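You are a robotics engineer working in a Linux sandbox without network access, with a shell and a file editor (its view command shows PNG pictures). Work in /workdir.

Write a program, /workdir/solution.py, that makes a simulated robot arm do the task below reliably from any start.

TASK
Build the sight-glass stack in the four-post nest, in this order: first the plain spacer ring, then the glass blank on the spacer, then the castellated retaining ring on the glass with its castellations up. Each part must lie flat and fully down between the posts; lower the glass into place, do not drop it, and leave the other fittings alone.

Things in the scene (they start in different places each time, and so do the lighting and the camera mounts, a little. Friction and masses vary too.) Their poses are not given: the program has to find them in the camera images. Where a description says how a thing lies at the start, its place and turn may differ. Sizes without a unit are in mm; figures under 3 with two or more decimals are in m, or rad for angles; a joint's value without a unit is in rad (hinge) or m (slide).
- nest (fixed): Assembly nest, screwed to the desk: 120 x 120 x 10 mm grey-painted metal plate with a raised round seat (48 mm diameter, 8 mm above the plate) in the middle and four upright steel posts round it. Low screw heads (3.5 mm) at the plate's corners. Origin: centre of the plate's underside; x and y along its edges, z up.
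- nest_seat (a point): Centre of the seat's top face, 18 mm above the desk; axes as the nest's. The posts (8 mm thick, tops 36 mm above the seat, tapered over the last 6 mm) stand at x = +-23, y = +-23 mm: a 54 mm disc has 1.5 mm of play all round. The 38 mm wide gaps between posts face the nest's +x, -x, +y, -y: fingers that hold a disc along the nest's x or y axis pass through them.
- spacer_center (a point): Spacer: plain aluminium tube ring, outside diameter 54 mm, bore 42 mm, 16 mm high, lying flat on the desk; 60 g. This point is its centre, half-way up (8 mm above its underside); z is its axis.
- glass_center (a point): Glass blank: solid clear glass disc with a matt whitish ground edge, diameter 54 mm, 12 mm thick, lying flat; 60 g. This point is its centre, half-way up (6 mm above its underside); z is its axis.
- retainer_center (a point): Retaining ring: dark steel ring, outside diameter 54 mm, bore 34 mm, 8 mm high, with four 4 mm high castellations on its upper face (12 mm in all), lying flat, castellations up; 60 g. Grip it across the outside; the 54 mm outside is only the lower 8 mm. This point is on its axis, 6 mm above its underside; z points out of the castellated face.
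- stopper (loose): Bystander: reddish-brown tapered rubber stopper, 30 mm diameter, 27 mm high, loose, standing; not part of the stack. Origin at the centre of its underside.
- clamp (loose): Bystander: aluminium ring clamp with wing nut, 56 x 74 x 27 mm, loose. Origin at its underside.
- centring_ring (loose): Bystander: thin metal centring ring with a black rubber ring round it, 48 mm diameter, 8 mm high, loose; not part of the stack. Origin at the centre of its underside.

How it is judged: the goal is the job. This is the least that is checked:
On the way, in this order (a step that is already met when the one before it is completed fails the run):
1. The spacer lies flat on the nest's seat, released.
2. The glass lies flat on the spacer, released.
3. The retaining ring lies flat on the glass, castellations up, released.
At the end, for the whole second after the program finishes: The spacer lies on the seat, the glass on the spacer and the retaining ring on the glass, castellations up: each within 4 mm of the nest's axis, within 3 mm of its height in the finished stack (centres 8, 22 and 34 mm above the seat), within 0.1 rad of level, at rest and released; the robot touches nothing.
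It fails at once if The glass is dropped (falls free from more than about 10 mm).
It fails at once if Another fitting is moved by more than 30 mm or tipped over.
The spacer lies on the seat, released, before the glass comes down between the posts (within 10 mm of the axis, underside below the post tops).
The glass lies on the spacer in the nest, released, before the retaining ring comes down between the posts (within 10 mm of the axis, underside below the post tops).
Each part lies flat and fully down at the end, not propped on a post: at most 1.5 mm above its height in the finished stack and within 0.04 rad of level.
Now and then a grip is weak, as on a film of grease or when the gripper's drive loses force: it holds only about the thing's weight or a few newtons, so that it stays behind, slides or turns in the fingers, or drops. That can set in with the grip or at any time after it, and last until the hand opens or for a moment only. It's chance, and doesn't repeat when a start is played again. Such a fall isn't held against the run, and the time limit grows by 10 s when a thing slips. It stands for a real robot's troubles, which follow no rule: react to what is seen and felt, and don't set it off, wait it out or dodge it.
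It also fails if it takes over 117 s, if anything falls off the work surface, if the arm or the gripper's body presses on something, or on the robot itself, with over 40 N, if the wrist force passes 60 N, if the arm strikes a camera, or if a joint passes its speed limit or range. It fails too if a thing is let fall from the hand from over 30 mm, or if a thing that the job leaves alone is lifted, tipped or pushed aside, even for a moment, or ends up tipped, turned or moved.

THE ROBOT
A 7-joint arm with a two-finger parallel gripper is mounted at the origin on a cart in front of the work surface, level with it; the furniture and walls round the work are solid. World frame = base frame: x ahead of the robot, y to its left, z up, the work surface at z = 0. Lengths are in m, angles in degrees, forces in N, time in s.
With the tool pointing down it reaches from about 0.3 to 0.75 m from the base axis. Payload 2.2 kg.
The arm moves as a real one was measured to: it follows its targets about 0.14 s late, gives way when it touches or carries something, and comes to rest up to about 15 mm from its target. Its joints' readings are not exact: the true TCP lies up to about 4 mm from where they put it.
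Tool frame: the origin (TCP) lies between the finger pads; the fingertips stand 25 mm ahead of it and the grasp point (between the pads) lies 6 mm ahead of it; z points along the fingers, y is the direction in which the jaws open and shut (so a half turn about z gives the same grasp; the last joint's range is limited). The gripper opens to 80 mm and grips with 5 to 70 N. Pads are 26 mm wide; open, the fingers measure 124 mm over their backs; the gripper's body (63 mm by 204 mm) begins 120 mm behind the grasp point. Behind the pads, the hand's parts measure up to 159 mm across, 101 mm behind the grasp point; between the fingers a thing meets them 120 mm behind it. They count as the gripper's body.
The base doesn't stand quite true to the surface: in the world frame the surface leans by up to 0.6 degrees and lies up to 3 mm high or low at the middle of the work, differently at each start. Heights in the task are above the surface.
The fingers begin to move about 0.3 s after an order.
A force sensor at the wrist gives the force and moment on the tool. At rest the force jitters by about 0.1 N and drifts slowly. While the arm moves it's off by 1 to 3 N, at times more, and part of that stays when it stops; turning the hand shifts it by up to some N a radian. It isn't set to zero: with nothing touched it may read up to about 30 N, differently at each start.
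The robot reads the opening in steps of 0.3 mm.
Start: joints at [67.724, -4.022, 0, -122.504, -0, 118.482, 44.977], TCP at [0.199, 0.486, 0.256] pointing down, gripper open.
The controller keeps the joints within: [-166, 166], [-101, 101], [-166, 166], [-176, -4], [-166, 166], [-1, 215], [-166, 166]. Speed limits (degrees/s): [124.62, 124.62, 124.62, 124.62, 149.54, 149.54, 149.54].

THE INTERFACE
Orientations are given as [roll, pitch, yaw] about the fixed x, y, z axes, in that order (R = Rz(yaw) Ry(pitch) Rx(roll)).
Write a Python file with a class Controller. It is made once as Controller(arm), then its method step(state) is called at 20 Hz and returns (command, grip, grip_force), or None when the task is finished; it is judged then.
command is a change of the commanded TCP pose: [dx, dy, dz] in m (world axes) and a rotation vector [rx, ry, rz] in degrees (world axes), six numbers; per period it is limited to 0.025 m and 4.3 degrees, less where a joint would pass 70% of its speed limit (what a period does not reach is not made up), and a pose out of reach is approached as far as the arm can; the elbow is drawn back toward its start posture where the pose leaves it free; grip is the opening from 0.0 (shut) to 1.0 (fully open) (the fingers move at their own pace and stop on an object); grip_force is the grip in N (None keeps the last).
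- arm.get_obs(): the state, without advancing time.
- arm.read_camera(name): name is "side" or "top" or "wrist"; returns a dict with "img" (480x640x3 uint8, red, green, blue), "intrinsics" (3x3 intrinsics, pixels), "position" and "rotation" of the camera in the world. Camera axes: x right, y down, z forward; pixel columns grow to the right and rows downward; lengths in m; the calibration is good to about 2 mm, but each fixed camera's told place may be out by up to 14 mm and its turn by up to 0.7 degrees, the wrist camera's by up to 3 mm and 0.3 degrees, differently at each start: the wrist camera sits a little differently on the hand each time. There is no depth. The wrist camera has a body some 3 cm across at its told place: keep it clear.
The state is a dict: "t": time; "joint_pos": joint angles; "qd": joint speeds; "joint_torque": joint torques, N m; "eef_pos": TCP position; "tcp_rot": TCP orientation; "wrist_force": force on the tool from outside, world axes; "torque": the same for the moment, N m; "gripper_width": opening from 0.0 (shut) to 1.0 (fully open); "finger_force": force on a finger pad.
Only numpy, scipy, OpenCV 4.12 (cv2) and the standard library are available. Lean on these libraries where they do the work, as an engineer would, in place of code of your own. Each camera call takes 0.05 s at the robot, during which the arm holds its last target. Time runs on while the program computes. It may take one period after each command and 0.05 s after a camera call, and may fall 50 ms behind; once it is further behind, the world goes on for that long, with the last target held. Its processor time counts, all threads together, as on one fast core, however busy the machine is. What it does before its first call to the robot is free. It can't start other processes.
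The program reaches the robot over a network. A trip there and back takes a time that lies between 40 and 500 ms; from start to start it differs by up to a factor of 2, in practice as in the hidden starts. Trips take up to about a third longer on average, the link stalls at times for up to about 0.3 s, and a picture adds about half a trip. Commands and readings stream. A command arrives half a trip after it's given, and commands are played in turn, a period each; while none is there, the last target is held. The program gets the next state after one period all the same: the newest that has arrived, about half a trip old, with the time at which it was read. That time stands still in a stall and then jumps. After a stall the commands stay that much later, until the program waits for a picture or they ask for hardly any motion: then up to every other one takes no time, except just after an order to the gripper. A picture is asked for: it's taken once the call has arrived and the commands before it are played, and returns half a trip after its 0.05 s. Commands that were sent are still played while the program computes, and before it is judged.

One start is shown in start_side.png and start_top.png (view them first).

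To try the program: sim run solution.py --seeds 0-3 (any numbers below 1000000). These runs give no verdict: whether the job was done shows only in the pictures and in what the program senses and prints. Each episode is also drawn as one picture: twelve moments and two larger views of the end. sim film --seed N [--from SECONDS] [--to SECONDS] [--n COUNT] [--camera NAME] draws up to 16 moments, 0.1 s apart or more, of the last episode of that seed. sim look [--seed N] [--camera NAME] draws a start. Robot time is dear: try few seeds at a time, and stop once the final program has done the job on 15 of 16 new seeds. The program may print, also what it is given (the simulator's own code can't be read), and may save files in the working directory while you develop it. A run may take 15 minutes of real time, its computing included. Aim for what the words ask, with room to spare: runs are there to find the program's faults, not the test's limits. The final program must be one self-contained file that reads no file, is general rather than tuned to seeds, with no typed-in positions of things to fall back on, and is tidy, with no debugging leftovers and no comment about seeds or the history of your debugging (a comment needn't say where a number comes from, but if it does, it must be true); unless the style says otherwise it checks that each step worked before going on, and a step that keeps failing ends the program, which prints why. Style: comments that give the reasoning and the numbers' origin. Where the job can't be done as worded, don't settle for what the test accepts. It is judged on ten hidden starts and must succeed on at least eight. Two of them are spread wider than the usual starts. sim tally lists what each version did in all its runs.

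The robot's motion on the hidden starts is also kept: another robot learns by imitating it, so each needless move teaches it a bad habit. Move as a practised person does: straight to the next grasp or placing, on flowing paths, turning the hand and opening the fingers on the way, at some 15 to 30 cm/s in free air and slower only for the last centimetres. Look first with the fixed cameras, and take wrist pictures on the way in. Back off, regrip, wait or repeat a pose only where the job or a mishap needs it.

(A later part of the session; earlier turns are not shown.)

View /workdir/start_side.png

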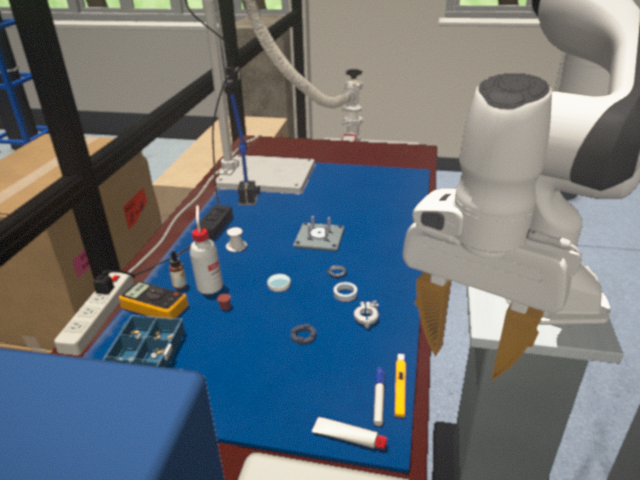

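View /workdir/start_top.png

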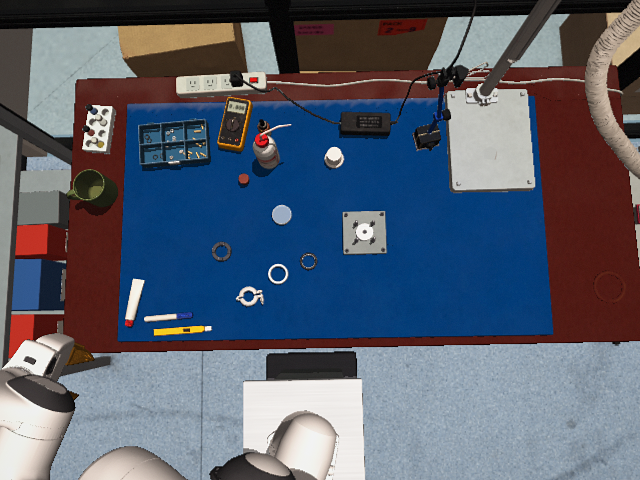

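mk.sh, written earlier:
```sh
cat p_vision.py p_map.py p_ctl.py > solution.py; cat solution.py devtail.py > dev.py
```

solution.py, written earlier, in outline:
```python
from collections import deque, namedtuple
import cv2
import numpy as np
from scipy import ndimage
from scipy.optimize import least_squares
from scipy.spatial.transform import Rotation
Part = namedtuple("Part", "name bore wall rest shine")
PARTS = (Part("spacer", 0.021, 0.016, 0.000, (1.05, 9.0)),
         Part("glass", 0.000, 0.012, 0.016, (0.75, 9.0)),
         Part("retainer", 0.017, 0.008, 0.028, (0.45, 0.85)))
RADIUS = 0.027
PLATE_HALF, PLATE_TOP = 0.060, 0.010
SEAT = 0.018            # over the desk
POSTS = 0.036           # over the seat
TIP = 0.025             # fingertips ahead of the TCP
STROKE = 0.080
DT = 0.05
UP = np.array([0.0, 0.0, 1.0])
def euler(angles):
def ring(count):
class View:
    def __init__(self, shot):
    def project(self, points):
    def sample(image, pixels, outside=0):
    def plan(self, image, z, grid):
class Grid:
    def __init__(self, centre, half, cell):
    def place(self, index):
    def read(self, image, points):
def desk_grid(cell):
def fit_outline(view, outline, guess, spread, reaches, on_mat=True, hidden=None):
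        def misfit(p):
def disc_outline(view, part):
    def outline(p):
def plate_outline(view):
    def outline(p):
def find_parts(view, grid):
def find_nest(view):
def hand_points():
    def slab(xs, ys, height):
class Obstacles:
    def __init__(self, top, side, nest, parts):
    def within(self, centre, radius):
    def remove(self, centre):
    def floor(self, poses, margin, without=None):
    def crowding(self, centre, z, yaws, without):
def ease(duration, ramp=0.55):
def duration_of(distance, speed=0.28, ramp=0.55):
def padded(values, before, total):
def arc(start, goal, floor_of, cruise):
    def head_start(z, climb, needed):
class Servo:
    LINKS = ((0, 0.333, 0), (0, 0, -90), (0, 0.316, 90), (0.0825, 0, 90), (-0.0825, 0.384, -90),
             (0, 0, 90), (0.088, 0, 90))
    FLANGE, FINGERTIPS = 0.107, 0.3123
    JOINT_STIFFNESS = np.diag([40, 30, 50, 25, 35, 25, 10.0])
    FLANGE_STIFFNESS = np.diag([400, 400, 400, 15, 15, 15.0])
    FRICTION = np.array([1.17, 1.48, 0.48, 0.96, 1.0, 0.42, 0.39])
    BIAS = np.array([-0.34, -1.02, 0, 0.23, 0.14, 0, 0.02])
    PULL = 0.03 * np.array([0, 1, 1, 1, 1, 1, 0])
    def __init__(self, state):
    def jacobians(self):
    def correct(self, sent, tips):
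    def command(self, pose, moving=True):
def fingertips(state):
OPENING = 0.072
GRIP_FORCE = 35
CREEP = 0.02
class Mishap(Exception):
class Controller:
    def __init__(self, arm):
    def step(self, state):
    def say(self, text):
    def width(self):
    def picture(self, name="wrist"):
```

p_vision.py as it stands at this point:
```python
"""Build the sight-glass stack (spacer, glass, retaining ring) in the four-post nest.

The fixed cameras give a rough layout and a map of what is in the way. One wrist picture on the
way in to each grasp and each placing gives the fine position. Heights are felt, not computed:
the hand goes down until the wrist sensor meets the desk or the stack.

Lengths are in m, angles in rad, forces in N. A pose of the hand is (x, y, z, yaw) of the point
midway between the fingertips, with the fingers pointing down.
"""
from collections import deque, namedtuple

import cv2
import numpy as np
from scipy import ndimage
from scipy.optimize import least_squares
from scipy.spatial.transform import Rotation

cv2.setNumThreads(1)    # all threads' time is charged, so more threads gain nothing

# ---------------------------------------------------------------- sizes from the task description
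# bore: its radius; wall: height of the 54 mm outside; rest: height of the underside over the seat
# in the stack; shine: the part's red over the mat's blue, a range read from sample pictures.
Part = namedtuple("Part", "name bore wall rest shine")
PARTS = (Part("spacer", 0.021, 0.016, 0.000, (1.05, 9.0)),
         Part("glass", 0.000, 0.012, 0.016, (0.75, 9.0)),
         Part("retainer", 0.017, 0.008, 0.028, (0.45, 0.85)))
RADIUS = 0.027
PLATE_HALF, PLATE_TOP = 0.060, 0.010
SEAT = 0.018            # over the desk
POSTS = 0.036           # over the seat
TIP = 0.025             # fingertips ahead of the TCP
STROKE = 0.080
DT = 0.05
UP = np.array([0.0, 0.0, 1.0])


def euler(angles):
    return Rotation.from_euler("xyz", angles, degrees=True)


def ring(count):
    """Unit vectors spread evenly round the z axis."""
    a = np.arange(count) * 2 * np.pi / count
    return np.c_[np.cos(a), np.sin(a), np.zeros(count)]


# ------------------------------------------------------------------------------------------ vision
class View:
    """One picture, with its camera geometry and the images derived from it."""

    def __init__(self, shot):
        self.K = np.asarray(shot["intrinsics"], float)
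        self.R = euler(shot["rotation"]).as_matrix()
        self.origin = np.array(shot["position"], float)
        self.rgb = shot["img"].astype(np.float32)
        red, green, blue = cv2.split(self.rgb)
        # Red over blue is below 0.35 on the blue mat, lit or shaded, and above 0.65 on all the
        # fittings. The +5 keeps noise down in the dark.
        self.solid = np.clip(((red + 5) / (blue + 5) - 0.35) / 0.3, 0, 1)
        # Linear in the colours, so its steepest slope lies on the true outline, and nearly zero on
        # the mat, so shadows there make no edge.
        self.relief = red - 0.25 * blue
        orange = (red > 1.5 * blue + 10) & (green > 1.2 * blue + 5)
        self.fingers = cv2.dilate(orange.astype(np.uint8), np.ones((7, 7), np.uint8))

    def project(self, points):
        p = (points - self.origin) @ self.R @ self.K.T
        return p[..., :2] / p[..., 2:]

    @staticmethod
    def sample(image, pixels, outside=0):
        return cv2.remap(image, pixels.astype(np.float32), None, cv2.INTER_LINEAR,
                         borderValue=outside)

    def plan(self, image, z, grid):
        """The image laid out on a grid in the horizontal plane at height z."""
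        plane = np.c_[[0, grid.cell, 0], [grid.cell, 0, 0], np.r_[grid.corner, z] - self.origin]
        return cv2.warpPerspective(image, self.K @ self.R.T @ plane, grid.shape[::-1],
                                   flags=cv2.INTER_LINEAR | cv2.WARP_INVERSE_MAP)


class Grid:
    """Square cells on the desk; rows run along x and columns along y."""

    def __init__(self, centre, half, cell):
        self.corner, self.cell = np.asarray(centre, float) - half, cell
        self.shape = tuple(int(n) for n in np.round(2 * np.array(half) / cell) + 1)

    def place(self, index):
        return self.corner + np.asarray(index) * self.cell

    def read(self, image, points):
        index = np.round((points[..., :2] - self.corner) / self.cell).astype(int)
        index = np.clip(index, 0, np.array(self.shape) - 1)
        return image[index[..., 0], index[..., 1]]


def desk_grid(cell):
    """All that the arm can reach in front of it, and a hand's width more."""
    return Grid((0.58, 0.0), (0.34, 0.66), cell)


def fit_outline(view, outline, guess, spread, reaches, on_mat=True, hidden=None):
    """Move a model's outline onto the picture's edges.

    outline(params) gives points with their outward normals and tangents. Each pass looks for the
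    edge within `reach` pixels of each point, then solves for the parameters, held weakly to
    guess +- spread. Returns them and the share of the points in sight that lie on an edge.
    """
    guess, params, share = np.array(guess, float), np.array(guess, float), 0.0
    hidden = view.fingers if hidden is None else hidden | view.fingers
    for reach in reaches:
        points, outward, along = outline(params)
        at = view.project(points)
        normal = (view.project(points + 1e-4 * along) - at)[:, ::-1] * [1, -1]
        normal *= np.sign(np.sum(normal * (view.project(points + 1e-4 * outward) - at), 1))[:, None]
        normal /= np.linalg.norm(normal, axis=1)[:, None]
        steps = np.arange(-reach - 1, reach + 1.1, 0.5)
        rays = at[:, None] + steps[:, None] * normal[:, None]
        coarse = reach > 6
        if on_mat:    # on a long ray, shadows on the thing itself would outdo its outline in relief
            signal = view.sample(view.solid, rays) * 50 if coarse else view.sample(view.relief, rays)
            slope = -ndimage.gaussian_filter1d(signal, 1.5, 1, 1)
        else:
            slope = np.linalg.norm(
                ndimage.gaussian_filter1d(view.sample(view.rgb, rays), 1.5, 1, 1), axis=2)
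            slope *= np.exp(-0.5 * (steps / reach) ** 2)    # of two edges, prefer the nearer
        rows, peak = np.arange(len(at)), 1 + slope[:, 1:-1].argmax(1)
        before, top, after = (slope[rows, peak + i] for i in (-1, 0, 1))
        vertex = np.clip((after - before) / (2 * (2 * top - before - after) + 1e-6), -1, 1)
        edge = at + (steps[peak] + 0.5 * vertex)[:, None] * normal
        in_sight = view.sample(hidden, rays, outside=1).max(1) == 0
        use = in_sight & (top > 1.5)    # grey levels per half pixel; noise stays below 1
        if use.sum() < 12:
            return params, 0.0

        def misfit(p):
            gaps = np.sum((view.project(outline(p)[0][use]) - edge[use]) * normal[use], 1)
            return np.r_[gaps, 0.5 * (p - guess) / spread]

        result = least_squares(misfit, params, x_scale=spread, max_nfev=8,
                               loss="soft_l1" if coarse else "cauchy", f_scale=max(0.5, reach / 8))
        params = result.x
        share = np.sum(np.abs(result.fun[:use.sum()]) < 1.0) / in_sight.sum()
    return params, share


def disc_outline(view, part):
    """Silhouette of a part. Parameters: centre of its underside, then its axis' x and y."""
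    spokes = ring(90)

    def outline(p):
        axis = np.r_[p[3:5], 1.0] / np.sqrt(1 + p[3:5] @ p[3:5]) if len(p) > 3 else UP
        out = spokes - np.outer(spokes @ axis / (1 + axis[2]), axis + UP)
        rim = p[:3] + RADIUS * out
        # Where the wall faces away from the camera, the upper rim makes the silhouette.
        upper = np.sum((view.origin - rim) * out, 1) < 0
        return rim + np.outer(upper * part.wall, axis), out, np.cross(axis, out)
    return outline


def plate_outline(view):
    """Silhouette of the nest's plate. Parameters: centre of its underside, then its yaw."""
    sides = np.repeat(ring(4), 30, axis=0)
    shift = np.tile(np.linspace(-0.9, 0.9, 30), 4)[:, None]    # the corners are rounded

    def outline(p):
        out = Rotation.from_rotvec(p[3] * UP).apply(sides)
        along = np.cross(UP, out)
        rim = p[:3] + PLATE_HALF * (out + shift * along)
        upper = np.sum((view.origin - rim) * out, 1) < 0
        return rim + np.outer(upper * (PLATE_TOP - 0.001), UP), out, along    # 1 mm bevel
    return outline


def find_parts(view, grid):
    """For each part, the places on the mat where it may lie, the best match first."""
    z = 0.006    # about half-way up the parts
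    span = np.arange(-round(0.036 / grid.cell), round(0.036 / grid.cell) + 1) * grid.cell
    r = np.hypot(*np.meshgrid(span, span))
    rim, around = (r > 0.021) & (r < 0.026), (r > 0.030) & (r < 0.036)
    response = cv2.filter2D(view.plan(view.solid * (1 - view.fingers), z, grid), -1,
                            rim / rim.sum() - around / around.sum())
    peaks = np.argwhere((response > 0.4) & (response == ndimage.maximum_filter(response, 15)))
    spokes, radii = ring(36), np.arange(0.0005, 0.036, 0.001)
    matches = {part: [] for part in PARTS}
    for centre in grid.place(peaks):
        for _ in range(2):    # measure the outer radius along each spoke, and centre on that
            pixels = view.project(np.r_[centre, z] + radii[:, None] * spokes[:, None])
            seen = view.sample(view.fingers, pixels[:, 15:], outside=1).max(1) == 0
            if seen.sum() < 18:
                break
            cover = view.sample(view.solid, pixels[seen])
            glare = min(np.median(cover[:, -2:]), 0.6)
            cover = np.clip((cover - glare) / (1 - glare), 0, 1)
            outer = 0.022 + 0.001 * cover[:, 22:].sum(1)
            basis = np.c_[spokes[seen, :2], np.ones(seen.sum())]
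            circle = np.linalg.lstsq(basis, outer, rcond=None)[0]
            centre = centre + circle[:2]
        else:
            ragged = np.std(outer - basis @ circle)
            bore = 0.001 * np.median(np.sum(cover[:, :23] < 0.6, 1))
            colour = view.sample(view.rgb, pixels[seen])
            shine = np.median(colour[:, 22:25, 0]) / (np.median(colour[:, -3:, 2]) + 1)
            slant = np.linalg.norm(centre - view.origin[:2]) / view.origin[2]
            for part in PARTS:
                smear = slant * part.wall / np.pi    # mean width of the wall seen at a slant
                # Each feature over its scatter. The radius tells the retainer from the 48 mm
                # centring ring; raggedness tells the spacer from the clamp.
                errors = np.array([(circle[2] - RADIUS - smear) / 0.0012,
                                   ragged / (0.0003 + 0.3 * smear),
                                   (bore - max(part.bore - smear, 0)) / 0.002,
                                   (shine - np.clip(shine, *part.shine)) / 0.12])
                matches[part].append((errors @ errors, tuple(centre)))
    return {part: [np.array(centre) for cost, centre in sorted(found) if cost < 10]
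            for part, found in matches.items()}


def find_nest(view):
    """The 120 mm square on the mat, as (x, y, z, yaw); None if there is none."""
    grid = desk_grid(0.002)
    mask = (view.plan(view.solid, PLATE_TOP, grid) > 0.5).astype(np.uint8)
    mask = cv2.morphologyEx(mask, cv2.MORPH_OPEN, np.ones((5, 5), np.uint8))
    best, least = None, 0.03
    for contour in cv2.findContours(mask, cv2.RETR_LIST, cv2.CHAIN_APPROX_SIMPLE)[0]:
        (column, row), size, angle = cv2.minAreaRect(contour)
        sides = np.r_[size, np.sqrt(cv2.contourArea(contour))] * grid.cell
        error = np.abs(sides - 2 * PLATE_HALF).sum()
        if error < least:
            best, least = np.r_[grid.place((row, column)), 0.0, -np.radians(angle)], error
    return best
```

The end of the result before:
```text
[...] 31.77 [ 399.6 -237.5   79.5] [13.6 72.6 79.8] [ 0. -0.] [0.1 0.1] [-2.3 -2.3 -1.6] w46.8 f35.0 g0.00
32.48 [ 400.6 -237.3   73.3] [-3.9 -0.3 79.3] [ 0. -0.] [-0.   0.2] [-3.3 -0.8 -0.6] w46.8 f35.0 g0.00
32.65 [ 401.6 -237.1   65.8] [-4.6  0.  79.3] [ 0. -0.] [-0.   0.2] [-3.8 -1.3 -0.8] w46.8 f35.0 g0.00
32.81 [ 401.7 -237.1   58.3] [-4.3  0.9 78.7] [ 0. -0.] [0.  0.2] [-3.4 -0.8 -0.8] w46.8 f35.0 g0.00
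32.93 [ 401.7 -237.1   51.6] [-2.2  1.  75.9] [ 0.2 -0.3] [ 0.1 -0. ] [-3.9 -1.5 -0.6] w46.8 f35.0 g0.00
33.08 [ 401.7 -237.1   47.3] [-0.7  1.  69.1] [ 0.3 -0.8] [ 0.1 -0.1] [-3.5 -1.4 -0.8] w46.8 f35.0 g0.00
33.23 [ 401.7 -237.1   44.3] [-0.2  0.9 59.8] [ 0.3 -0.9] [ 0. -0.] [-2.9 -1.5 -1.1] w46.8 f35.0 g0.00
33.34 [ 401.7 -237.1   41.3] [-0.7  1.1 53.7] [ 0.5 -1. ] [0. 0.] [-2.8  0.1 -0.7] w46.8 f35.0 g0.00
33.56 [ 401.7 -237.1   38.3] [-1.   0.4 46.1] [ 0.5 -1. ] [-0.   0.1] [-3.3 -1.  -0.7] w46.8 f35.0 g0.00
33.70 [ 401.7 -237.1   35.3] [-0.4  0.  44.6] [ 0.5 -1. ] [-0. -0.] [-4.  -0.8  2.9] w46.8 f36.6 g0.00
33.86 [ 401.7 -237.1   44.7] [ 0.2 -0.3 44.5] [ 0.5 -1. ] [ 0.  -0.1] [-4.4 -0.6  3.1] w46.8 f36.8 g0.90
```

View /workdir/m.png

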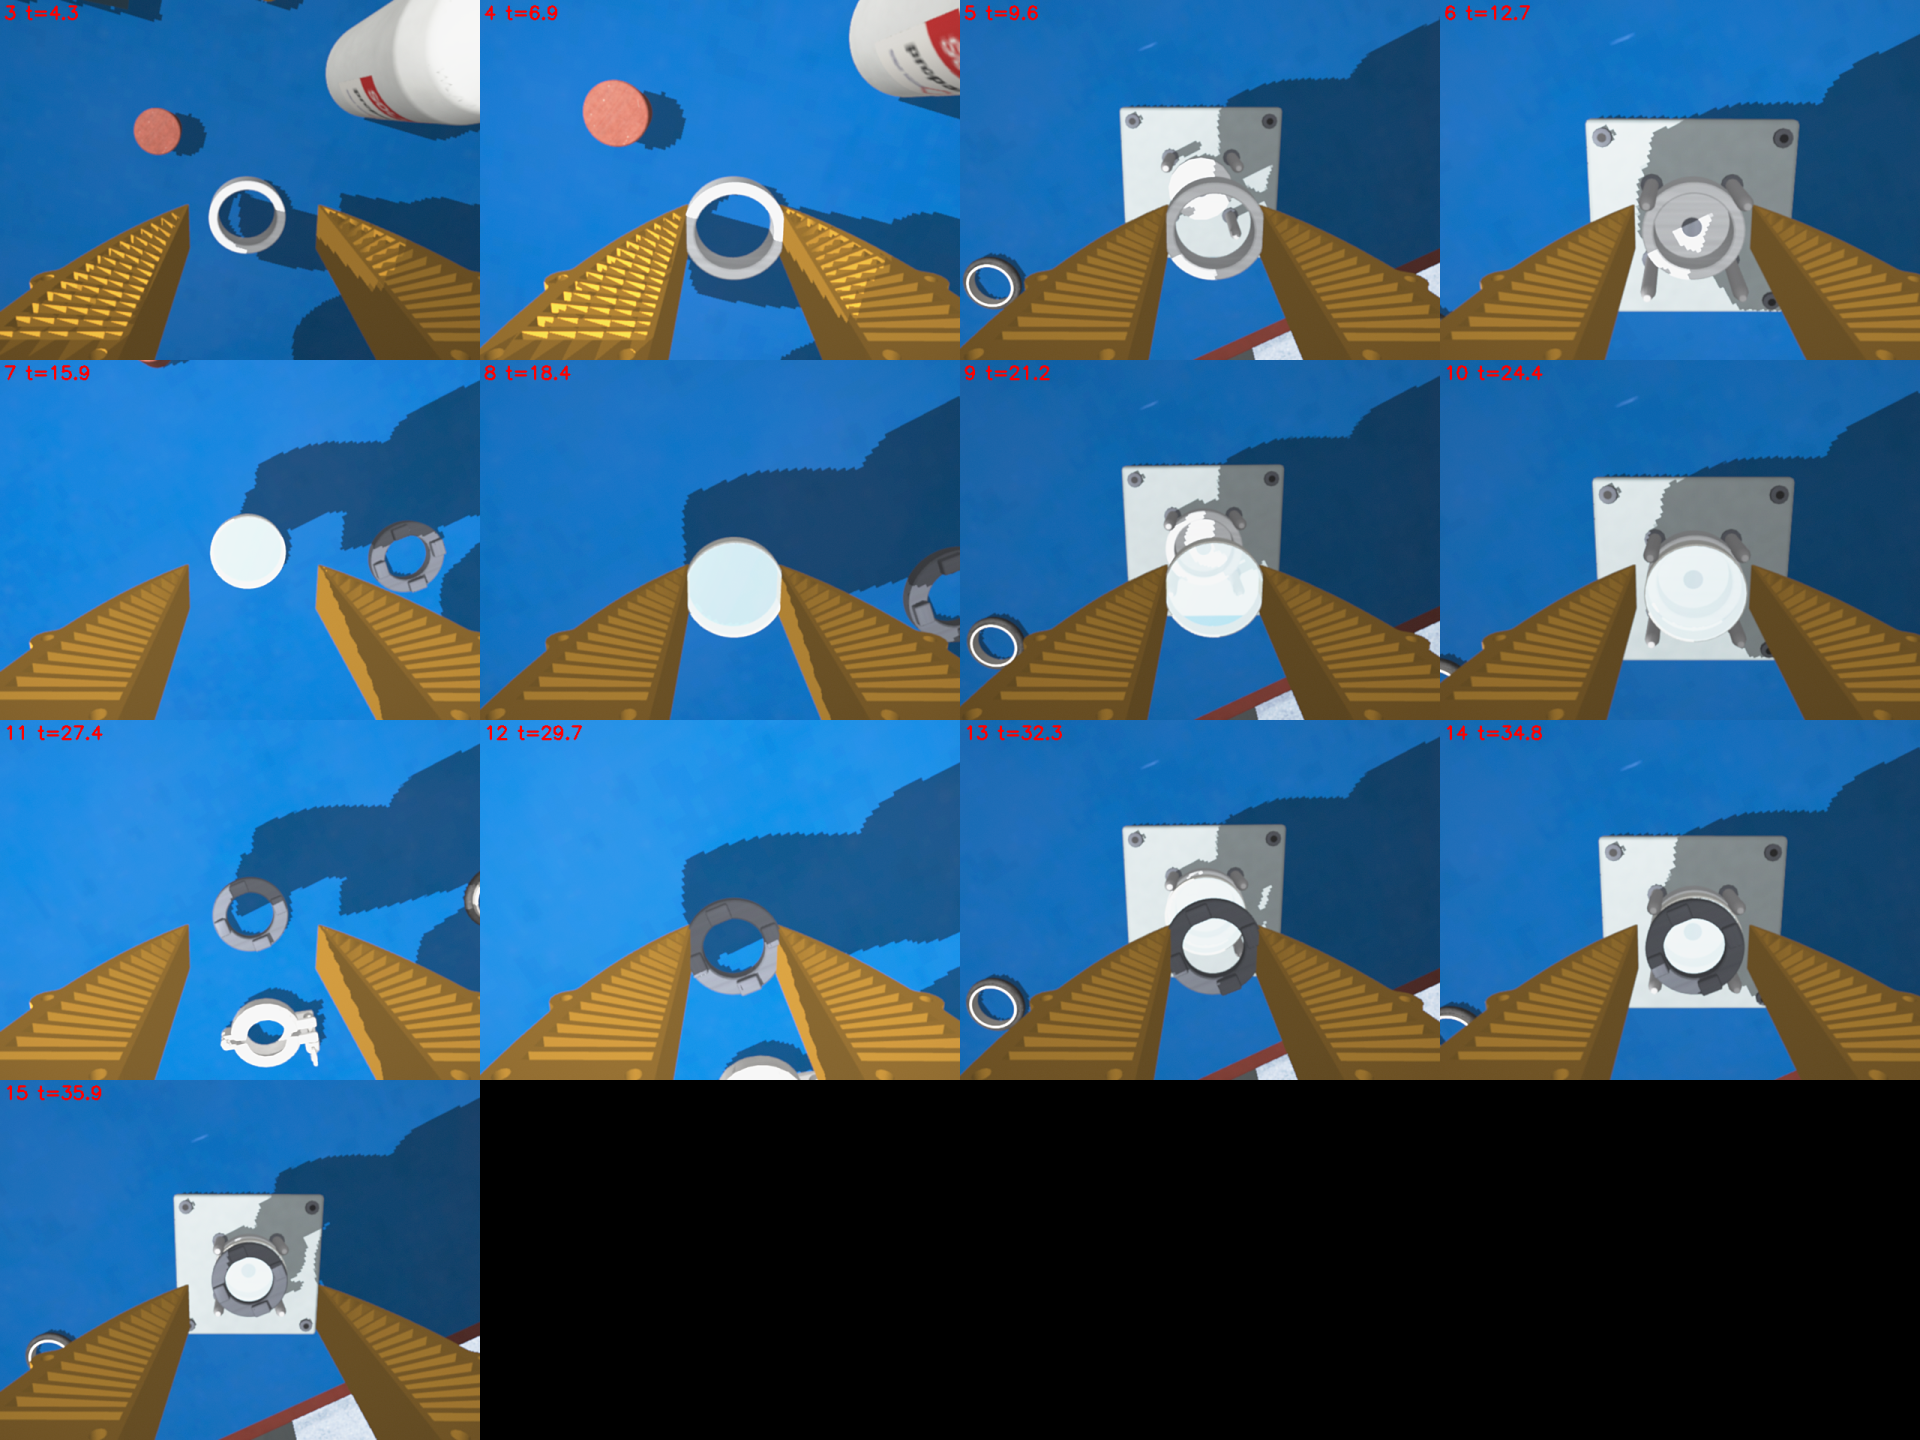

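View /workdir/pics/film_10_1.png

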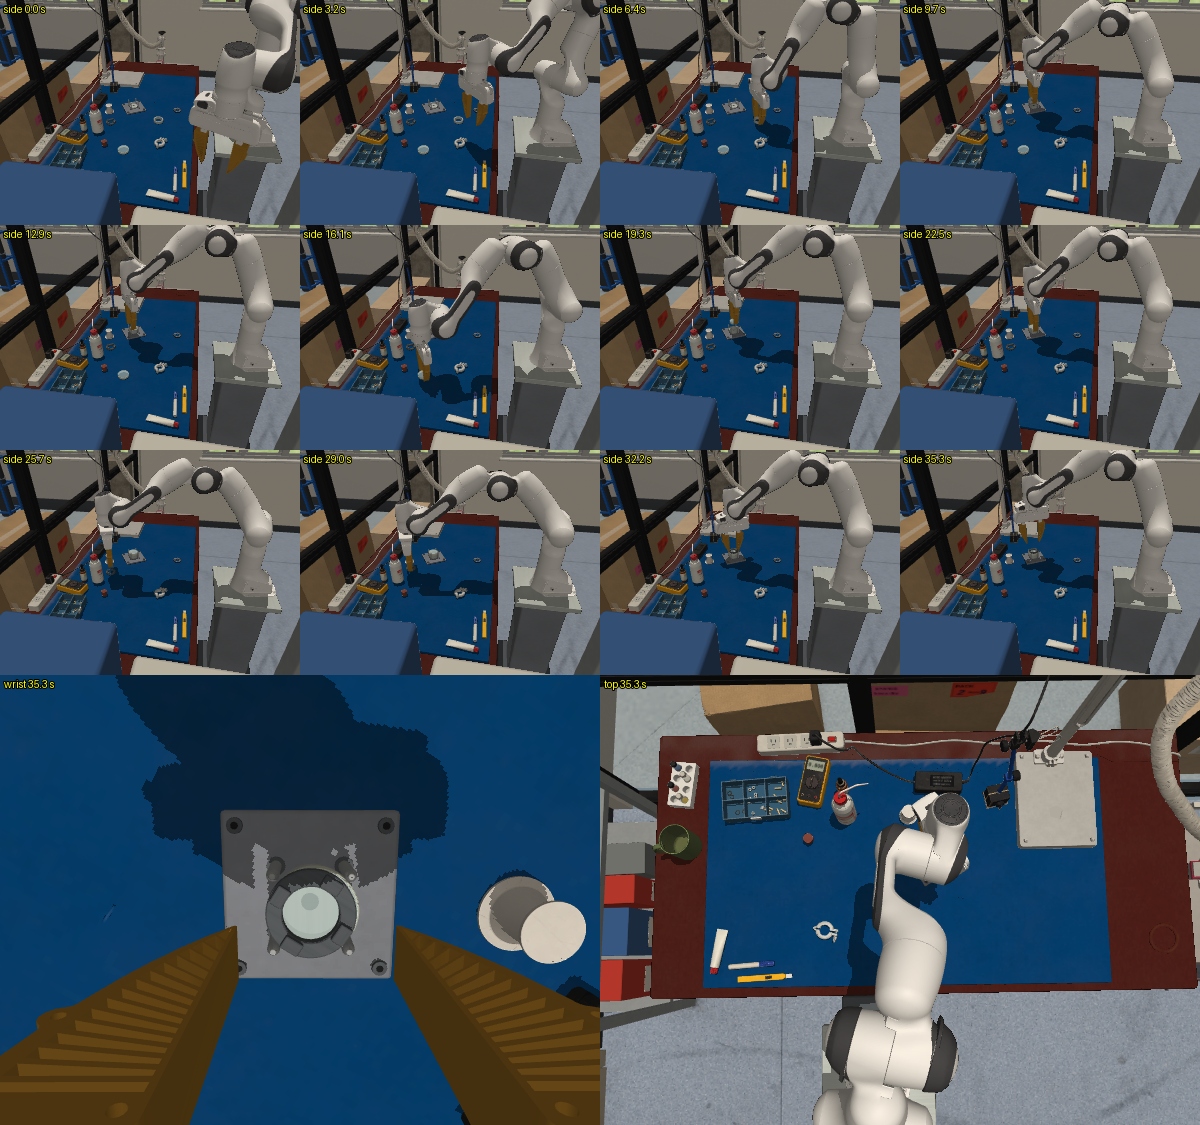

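```bash
cd /workdir; python3 - <<'E'
s=open('p_vision.py').read()
a=s.index("def disc_outline");b=s.index("def plate_outline")
s=s[:a]+'''def axis_of(params):
    """A part's parameters are the centre of its underside and, if it may lean, its axis' slope."""
    return np.r_[params[3:5], 1.0] / np.sqrt(1 + params[3:5] @ params[3:5]) if len(params) > 3 else UP


def disc_outline(view, part, inner=False):
    """Silhouette of a part; with `inner`, also the upper edge of its bore."""
    spokes = ring(72)

    def outline(p):
        axis = axis_of(p)
        out = spokes - np.outer(spokes @ axis / (1 + axis[2]), axis + UP)
        rim = p[:3] + RADIUS * out
        # Where the wall faces away from the camera, the upper rim makes the silhouette.
        upper = np.sum((view.origin - rim) * out, 1) < 0
        points = rim + np.outer(upper * part.wall, axis)
        if inner:
            top = p[:3] + part.wall * axis
            more = top + part.bore * out if part.bore else (top + RADIUS * out)[~upper0(p)]
            points, out = np.vstack([points, more]), np.vstack([out, out if part.bore else out[~upper0(p)]])
        return points, out, np.cross(axis, out)
    def upper0(p): return spokes[:,:2]@(view.origin-view.tips)[:2]<0.035
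    return outline


'''+s[b:]
open('p_vision.py','w').write(s)
E
sh mk.sh; cat > t4.py <<'E'
from solution import *
import pickle,glob,time
np.set_printoptions(precision=1,suppress=True,linewidth=220)
class A: pass
def mkview(pics,i):
    st=pics[2]['st'];turn=euler(st['tcp_rot']);mount=turn.inv().apply(pics[2]['position']-fingertips(st));mt=turn.inv()*euler(pics[2]['rotation'])
    v=View(pics[i]);v.turn=Rotation.from_matrix(v.R)*mt.inv();v.tips=v.origin-v.turn.apply(mount);return v
if __name__=='__main__':
 for f in sorted(glob.glob('d/r_*')):
  log,pics=pickle.load(open(f,'rb'))
  if len(pics)<16: continue
  for k,p in enumerate(PARTS):
    v=mkview(pics,4+4*k);fit,sh=fit_outline(v,disc_outline(v,p),v.tips,np.full(3,.01),(14,3));held=v.turn.inv().apply(fit-v.tips);ax=v.turn.inv().apply(UP)
    s=f[4:9]+p.name[0]
    for j in (4,5,6):
      v=mkview(pics,j+4*k);g=np.r_[v.tips+v.turn.apply(held),v.turn.apply(ax)[:2]]
      if j==6:
        n,sh=fit_outline(v,plate_outline(v),np.r_[v.tips-(SEAT+p.rest)*UP,v.turn.as_euler('xyz')[2]],np.array([.01,.01,.01,.1]),(20,8,3));g=np.r_[n[:3]+(SEAT+p.rest)*UP,0,0]
      for inner in (True,):
        x,sh=fit_outline(v,disc_outline(v,p,inner),g,np.array([.003,.003,.003,.1,.1]),(6,3),on_mat=False)
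        s+=' | %s %.2f'%(np.r_[(x-g)[:3]*1e3,np.degrees((x-g)[3:])],sh)
    print(s)
E
python3 t4.py
```

```text
32809s | [-0.2 -0.2 -0.9 -0.3  0.4] 0.95 | [-0.4 -0.1 -1.   0.   0.7] 0.97 | [ 1.5 -0.9 -0.3 -0.1  0.9] 0.90
32809g | [-1.1 -0.5 -1.9  9.8  6. ] 1.00 | [-0.6 -0.2 -1.6 -2.  -0.2] 0.93 | [ 0.2 -0.9 -1.8 -1.1  0.1] 0.74
32809r | [-0.2 -0.  -0.6  0.2  0.7] 0.75 | [-1.1 -0.5 -2.7  4.   2.6] 0.71 | [ 0.2 -0.  -1.3  2.1  2.2] 0.74
33213s | [-0.  -0.2 -0.6 -0.2 -0.5] 0.71 | [-0.3 -1.3 -2.6  0.9  2.8] 0.91 | [ 2.2 -1.2  0.4  1.2  2.8] 0.85
33213g | [ 0.  -0.2 -0.5 -0.2  0.8] 0.99 | [-0.2 -0.4 -1.   0.5  1. ] 0.94 | [ 2.  -0.4  2.  -0.3 -0.6] 0.85
33213r | [-0.2 -0.2 -0.9  1.2  0.2] 0.86 | [-0.3 -0.8 -2.3  2.2  3.4] 0.73 | [ 1.6 -0.8 -1.3 -0.5  2.4] 0.76
33266s | [-0.  -0.2 -0.7 -0.5  0. ] 0.79 | [-0.5 -0.9 -2.   1.2  3.3] 0.94 | [ 2.3 -1.6 -0.5 -0.2  2.9] 0.92
33266g | [-0.3 -0.9 -1.2  3.2 11.5] 1.00 | [-0.3 -1.2 -1.9  2.  12. ] 0.99 | [ 0.7  0.2  0.9 -0.1  1.9] 0.72
33266r | [-0.1 -0.2 -0.9 -0.   1. ] 0.90 | [-0.2 -0.8 -4.9 -0.   2.5] 0.80 | [ 1.2  0.1 -1.   0.   2.9] 0.78
34190s | [-0.1 -0.  -0.7 -0.8 -0.3] 0.97 | [-0.8  0.3 -1.4  1.3 -1.1] 0.87 | [ 1.7 -1.1 -0.9  0.  -0.8] 0.84
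34190g | [ 0.1  0.   0.1 -1.7 -0.8] 0.97 | [-0.7  0.7 -2.  -1.7 -1.2] 0.90 | [ 0.4 -0.  -0.6 -2.6 -0.8] 0.80
34190r | [-0.1  0.2 -0.7 -0.4 -1.2] 0.83 | [-0.9  0.5 -2.6  2.6 -2.6] 0.76 | [ 0.4  0.1 -1.4  2.4 -0.8] 0.80
34474s | [ 0.1 -0.2 -0.8 -0.6 -0.5] 0.96 | [ 0.1 -0.3 -1.1 -0.6  0. ] 0.93 | [ 1.9 -1.  -0.3 -0.6  0.1] 0.94
34474g | [ 0.   0.1  0.1  0.7 -2. ] 0.92 | [ 0.3 -2.4 -4.8 -0.1  1.7] 0.69 | [ 1.4  0.  -1.7 -0.9 -2.3] 0.94
34474r | [ 0.  -0.3 -0.8 -0.2  0.3] 0.79 | [ 0.4 -1.7 -4.7 -0.2  5. ] 0.68 | [ 0.5  0.  -1.6 -1.5  2.4] 0.75
34488s | [ 0.  -0.1 -0.6 -0.6 -0.5] 1.00 | [ 0.1 -0.2 -0.9 -1.1  0.2] 0.97 | [ 2.4 -1.   0.2 -1.7  1.9] 0.83
34488g | [ 0.   0.3  0.3 -0.6 -2.9] 0.99 | [ 0.  -0.1 -0.7 -0.8 -2.4] 0.79 | [ 1.7 -1.4 -1.6 -0.6 -1.7] 0.83
34488r | [-0.3  0.  -0.9  0.6 -0.9] 0.82 | [-0.9  0.1 -2.2  2.7 -0.4] 0.78 | [ 1.3  0.1 -0.4  1.  -0.1] 0.77
36251s | [-0.1 -0.1 -0.5  0.5  0. ] 0.98 | [-0.3 -0.2 -0.9  0.5  0.3] 0.94 | [ 2.1 -0.3 -0.4  0.4  0.1] 0.92
36251g | [-0.2 -0.3 -0.5 -0.7  4.7] 0.90 | [-3.9 -2.7 -8.4  7.5  3.2] 0.90 | [ 0.7  0.  -2.1 -0.7 -0.5] 0.81
36251r | [ 0.2  0.1 -0.6 -0.6  0.1] 0.83 | [ 0.8 -1.1 -3.1 -3.4  3.1] 0.80 | [ 0.3 -0.7 -1.3 -2.1  2.4] 0.76
```

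```bash
cd /workdir; python3 - <<'E'
s=open('p_vision.py').read()
a=s.index("def fit_outline");b=s.index("def plate_outline")
s=s[:a]+'''def find_edges(view, contour, reach, on_mat):
    """Look for an edge within `reach` pixels of each point of a model's contour.

    A contour is points, their outward directions and their tangents. Returns the points' pixels,
    their normals in the picture, the edge's distance along each normal (nan where there is no
    edge), and which points are in sight.
    """
    points, outward, along = contour
    at = view.project(points)
    normal = (view.project(points + 1e-4 * along) - at)[:, ::-1] * [1, -1]
    normal[np.sum(normal * (view.project(points + 1e-4 * outward) - at), 1) < 0] *= -1
    normal /= np.linalg.norm(normal, axis=1)[:, None]
    steps = np.arange(-reach - 0.5, reach + 0.6, 0.5)
    rays = at[:, None] + steps[:, None] * normal[:, None]
    if on_mat:    # on a long ray, shadows on the thing itself would outdo its outline in relief
        signal = 50 * view.sample(view.solid, rays) if reach > 6 else view.sample(view.relief, rays)
        slope = -ndimage.gaussian_filter1d(signal, 1.5, axis=1, order=1)
    else:
        slope = ndimage.gaussian_filter1d(view.sample(view.rgb, rays), 1.5, axis=1, order=1)
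        slope = np.linalg.norm(slope, axis=2)
    rows, peak = np.arange(len(at)), 1 + slope[:, 1:-1].argmax(1)
    before, top, after = (slope[rows, peak + i] for i in (-1, 0, 1))
    vertex = np.clip((after - before) / (2 * (2 * top - before - after) + 1e-6), -1, 1)
    in_sight = view.sample(view.hidden, rays, outside=1).max(1) == 0
    found = in_sight & (top > 1.5)    # grey levels per half pixel; noise stays below that
    return at, normal, np.where(found, steps[peak] + 0.5 * vertex, np.nan), in_sight


def fit_outline(view, outline, guess, reaches, on_mat=True):
    """Move outline(params) on to the picture's edges, in one pass for each reach."""
    guess = params = np.array(guess, float)
    scale = np.array([0.01, 0.01, 0.01, 0.1, 0.1])[:len(guess)]    # lengths, then angles
    for reach in reaches:
        at, normal, gap, _ = find_edges(view, outline(params), reach, on_mat)
        use = np.isfinite(gap)
        if use.sum() < 12:
            break

        def misfit(p):    # in pixels; the pull toward the guess only settles what the edges don't
            moved = np.sum((view.project(outline(p)[0]) - at) * normal, 1)
            return np.r_[(moved - gap)[use], 0.5 * (p - guess) / scale]

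        params = least_squares(misfit, params, x_scale=scale, max_nfev=8, f_scale=max(0.5, reach / 8),
                               loss="soft_l1" if reach > 6 else "cauchy").x
    return params


def support(view, contour, on_mat=False):
    """The share of a contour's visible points that have an edge within 1.3 pixels."""
    _, _, gap, in_sight = find_edges(view, contour, 3, on_mat)
    return np.sum(np.abs(gap) < 1.3) / max(in_sight.sum(), len(gap) / 4)


def axis_of(pose):
    """A part's pose is the centre of its underside and, if it may lean, the slope of its axis."""
    return np.r_[pose[3:], 1.0] / np.sqrt(1 + pose[3:] @ pose[3:]) if len(pose) > 3 else UP


def disc_outline(view, part, bore=False):
    """A part's silhouette for any pose, and with `bore` also the upper edge of its bore."""
    spokes = ring(72)

    def outline(pose):
        axis = axis_of(pose)
        out = spokes - np.outer(spokes @ axis / (1 + axis[2]), axis + UP)
        rim = pose[:3] + RADIUS * out
        # Where the wall faces away from the camera, the upper rim makes the silhouette.
        upper = np.sum((view.origin - rim) * out, 1) < 0
        points = rim + np.outer(upper * part.wall, axis)
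        if bore and part.bore:
            points = np.vstack([points, pose[:3] + part.wall * axis + part.bore * out])
            out = np.vstack([out, out])
        return points, out, np.cross(axis, out)
    return outline


'''+s[b:]
s=s.replace("self.fingers = cv2.dilate","self.hidden = cv2.dilate").replace("view.fingers","view.hidden")
open('p_vision.py','w').write(s)
E
sh mk.sh; cat > t5.py <<'E'
from t4 import *
def seated(v,p,n):
    o=disc_outline(v,p,True);z=n[2]+SEAT+p.rest
    xy=fit_outline(v,lambda q:o(np.r_[q,z]),n[:2],(5,3),False)
    return '%.1f %.2f'%(np.linalg.norm(xy-n[:2])*1e3,support(v,o(np.r_[xy,z])))
for f in sorted(glob.glob('d/r_*')):
  log,pics=pickle.load(open(f,'rb'))
  if len(pics)!=16: continue
  for k,p in enumerate(PARTS):
    v=mkview(pics,4+4*k);fit=fit_outline(v,disc_outline(v,p),v.tips,(14,3));held=v.turn.inv().apply(fit-v.tips);ax=v.turn.inv().apply(UP)
    s=f[4:9]+p.name[0]+' %.2f'%support(v,disc_outline(v,p)(fit),True)
    v=mkview(pics,5+4*k)
    for b in (False,True):
      s+=' |'
      for d,t in (([0,0,0],0),([.002,0,0],0),([0,0,.003],0),([0,0,0],10),([0,0,0],-10),([0,0,0],20),([0,0,0],-20)):
        a=v.turn.apply(Rotation.from_euler('y',t,degrees=True).apply(ax))
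        g=np.r_[v.tips+v.turn.apply(held+d)+(v.turn.apply(ax)-a)*p.wall/2,a[:2]/a[2]];s+=' %.2f'%support(v,disc_outline(v,p,b)(g))
    v=mkview(pics,6+4*k)
    n=fit_outline(v,plate_outline(v),np.r_[v.tips-(SEAT+p.rest)*UP,v.turn.as_euler('xyz')[2]],(20,8,3))
    s+=' || '+seated(v,p,n)
    if k<2: s+=' next '+seated(v,PARTS[k+1],n)
    else:
      v=mkview(pics,15);n=fit_outline(v,plate_outline(v),n,(20,8,3));s+=' final '+seated(v,p,n)
    print(s)
E
python3 t5.py
```

```text
32809s 1.00 | 0.98 0.00 0.17 0.49 0.39 0.23 0.73 | 0.95 0.13 0.23 0.59 0.54 0.32 0.53 || 1.7 0.87 next 1.7 0.38
32809g 1.00 | 0.92 0.06 0.12 0.54 0.41 0.12 0.51 | 0.92 0.06 0.12 0.54 0.41 0.12 0.51 || 1.3 0.85 next 0.7 0.25
32809r 0.89 | 0.81 0.00 0.09 0.54 0.71 0.15 0.61 | 0.71 0.13 0.31 0.38 0.55 0.09 0.47 || 0.8 0.78 final 0.9 0.77
33213s 1.00 | 0.69 0.09 0.10 0.15 0.64 0.33 0.64 | 0.62 0.18 0.42 0.39 0.51 0.38 0.57 || 2.6 0.83 next 2.4 0.38
33213g 1.00 | 0.94 0.17 0.15 0.48 0.52 0.21 0.57 | 0.94 0.17 0.15 0.48 0.52 0.21 0.57 || 2.1 0.71 next 1.4 0.33
33213r 0.89 | 0.91 0.02 0.20 0.54 0.74 0.25 0.67 | 0.72 0.12 0.38 0.34 0.58 0.23 0.47 || 1.6 0.79 final 1.6 0.76
33266s 1.00 | 0.77 0.04 0.11 0.31 0.42 0.22 0.50 | 0.57 0.18 0.40 0.47 0.41 0.28 0.52 || 2.6 0.88 next 0.5 0.27
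33266g 1.00 | 0.96 0.06 0.21 0.48 0.45 0.33 0.47 | 0.96 0.06 0.21 0.48 0.45 0.33 0.47 || 0.5 0.71 next 0.7 0.31
33266r 0.87 | 0.56 0.34 0.84 0.53 0.56 0.29 0.56 | 0.35 0.39 0.78 0.30 0.58 0.27 0.44 || 1.5 0.78 final 1.5 0.69
34190s 1.00 | 0.81 0.04 0.04 0.26 0.57 0.28 0.85 | 0.84 0.12 0.15 0.47 0.58 0.33 0.57 || 2.5 0.80 next 2.6 0.42
34190g 1.00 | 0.85 0.12 0.10 0.42 0.43 0.08 0.47 | 0.85 0.12 0.10 0.42 0.43 0.08 0.47 || 0.6 0.74 next 0.3 0.32
34190r 0.89 | 0.91 0.02 0.13 0.55 0.64 0.24 0.58 | 0.78 0.14 0.32 0.37 0.55 0.18 0.44 || 1.1 0.81 final 1.2 0.70
34474s 1.00 | 0.98 0.04 0.17 0.50 0.24 0.31 0.71 | 0.93 0.13 0.24 0.59 0.48 0.36 0.51 || 2.0 0.92 next 2.5 0.43
34474g 1.00 | 0.56 0.28 0.23 0.38 0.18 0.10 0.28 | 0.56 0.28 0.23 0.38 0.18 0.10 0.28 || 1.5 0.61 next 1.2 0.24
34474r 0.87 | 0.98 0.04 0.09 0.52 0.59 0.15 0.39 | 0.67 0.12 0.38 0.27 0.44 0.12 0.28 || 0.9 0.76 final 1.0 0.72
34488s 1.00 | 0.91 0.06 0.23 0.43 0.29 0.27 0.67 | 0.86 0.17 0.34 0.54 0.54 0.31 0.52 || 2.4 0.76 next 0.5 0.34
34488g 1.00 | 0.72 0.27 0.28 0.52 0.28 0.12 0.39 | 0.72 0.27 0.28 0.52 0.28 0.12 0.39 || 1.8 0.75 next 1.7 0.26
34488r 0.87 | 0.85 0.00 0.15 0.51 0.69 0.13 0.65 | 0.77 0.08 0.29 0.32 0.48 0.08 0.46 || 1.6 0.79 final 1.6 0.74
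36251s 1.00 | 0.96 0.06 0.12 0.57 0.29 0.23 0.78 | 0.91 0.17 0.32 0.61 0.55 0.38 0.61 || 2.3 0.83 next 2.4 0.41
36251g 1.00 | 0.83 0.12 0.08 0.45 0.33 0.02 0.46 | 0.83 0.12 0.08 0.45 0.33 0.02 0.46 || 1.8 0.79 next 0.8 0.26
36251r 0.91 | 0.89 0.06 0.13 0.54 0.72 0.22 0.54 | 0.79 0.14 0.38 0.36 0.62 0.23 0.47 || 0.3 0.73 final 0.3 0.78
```

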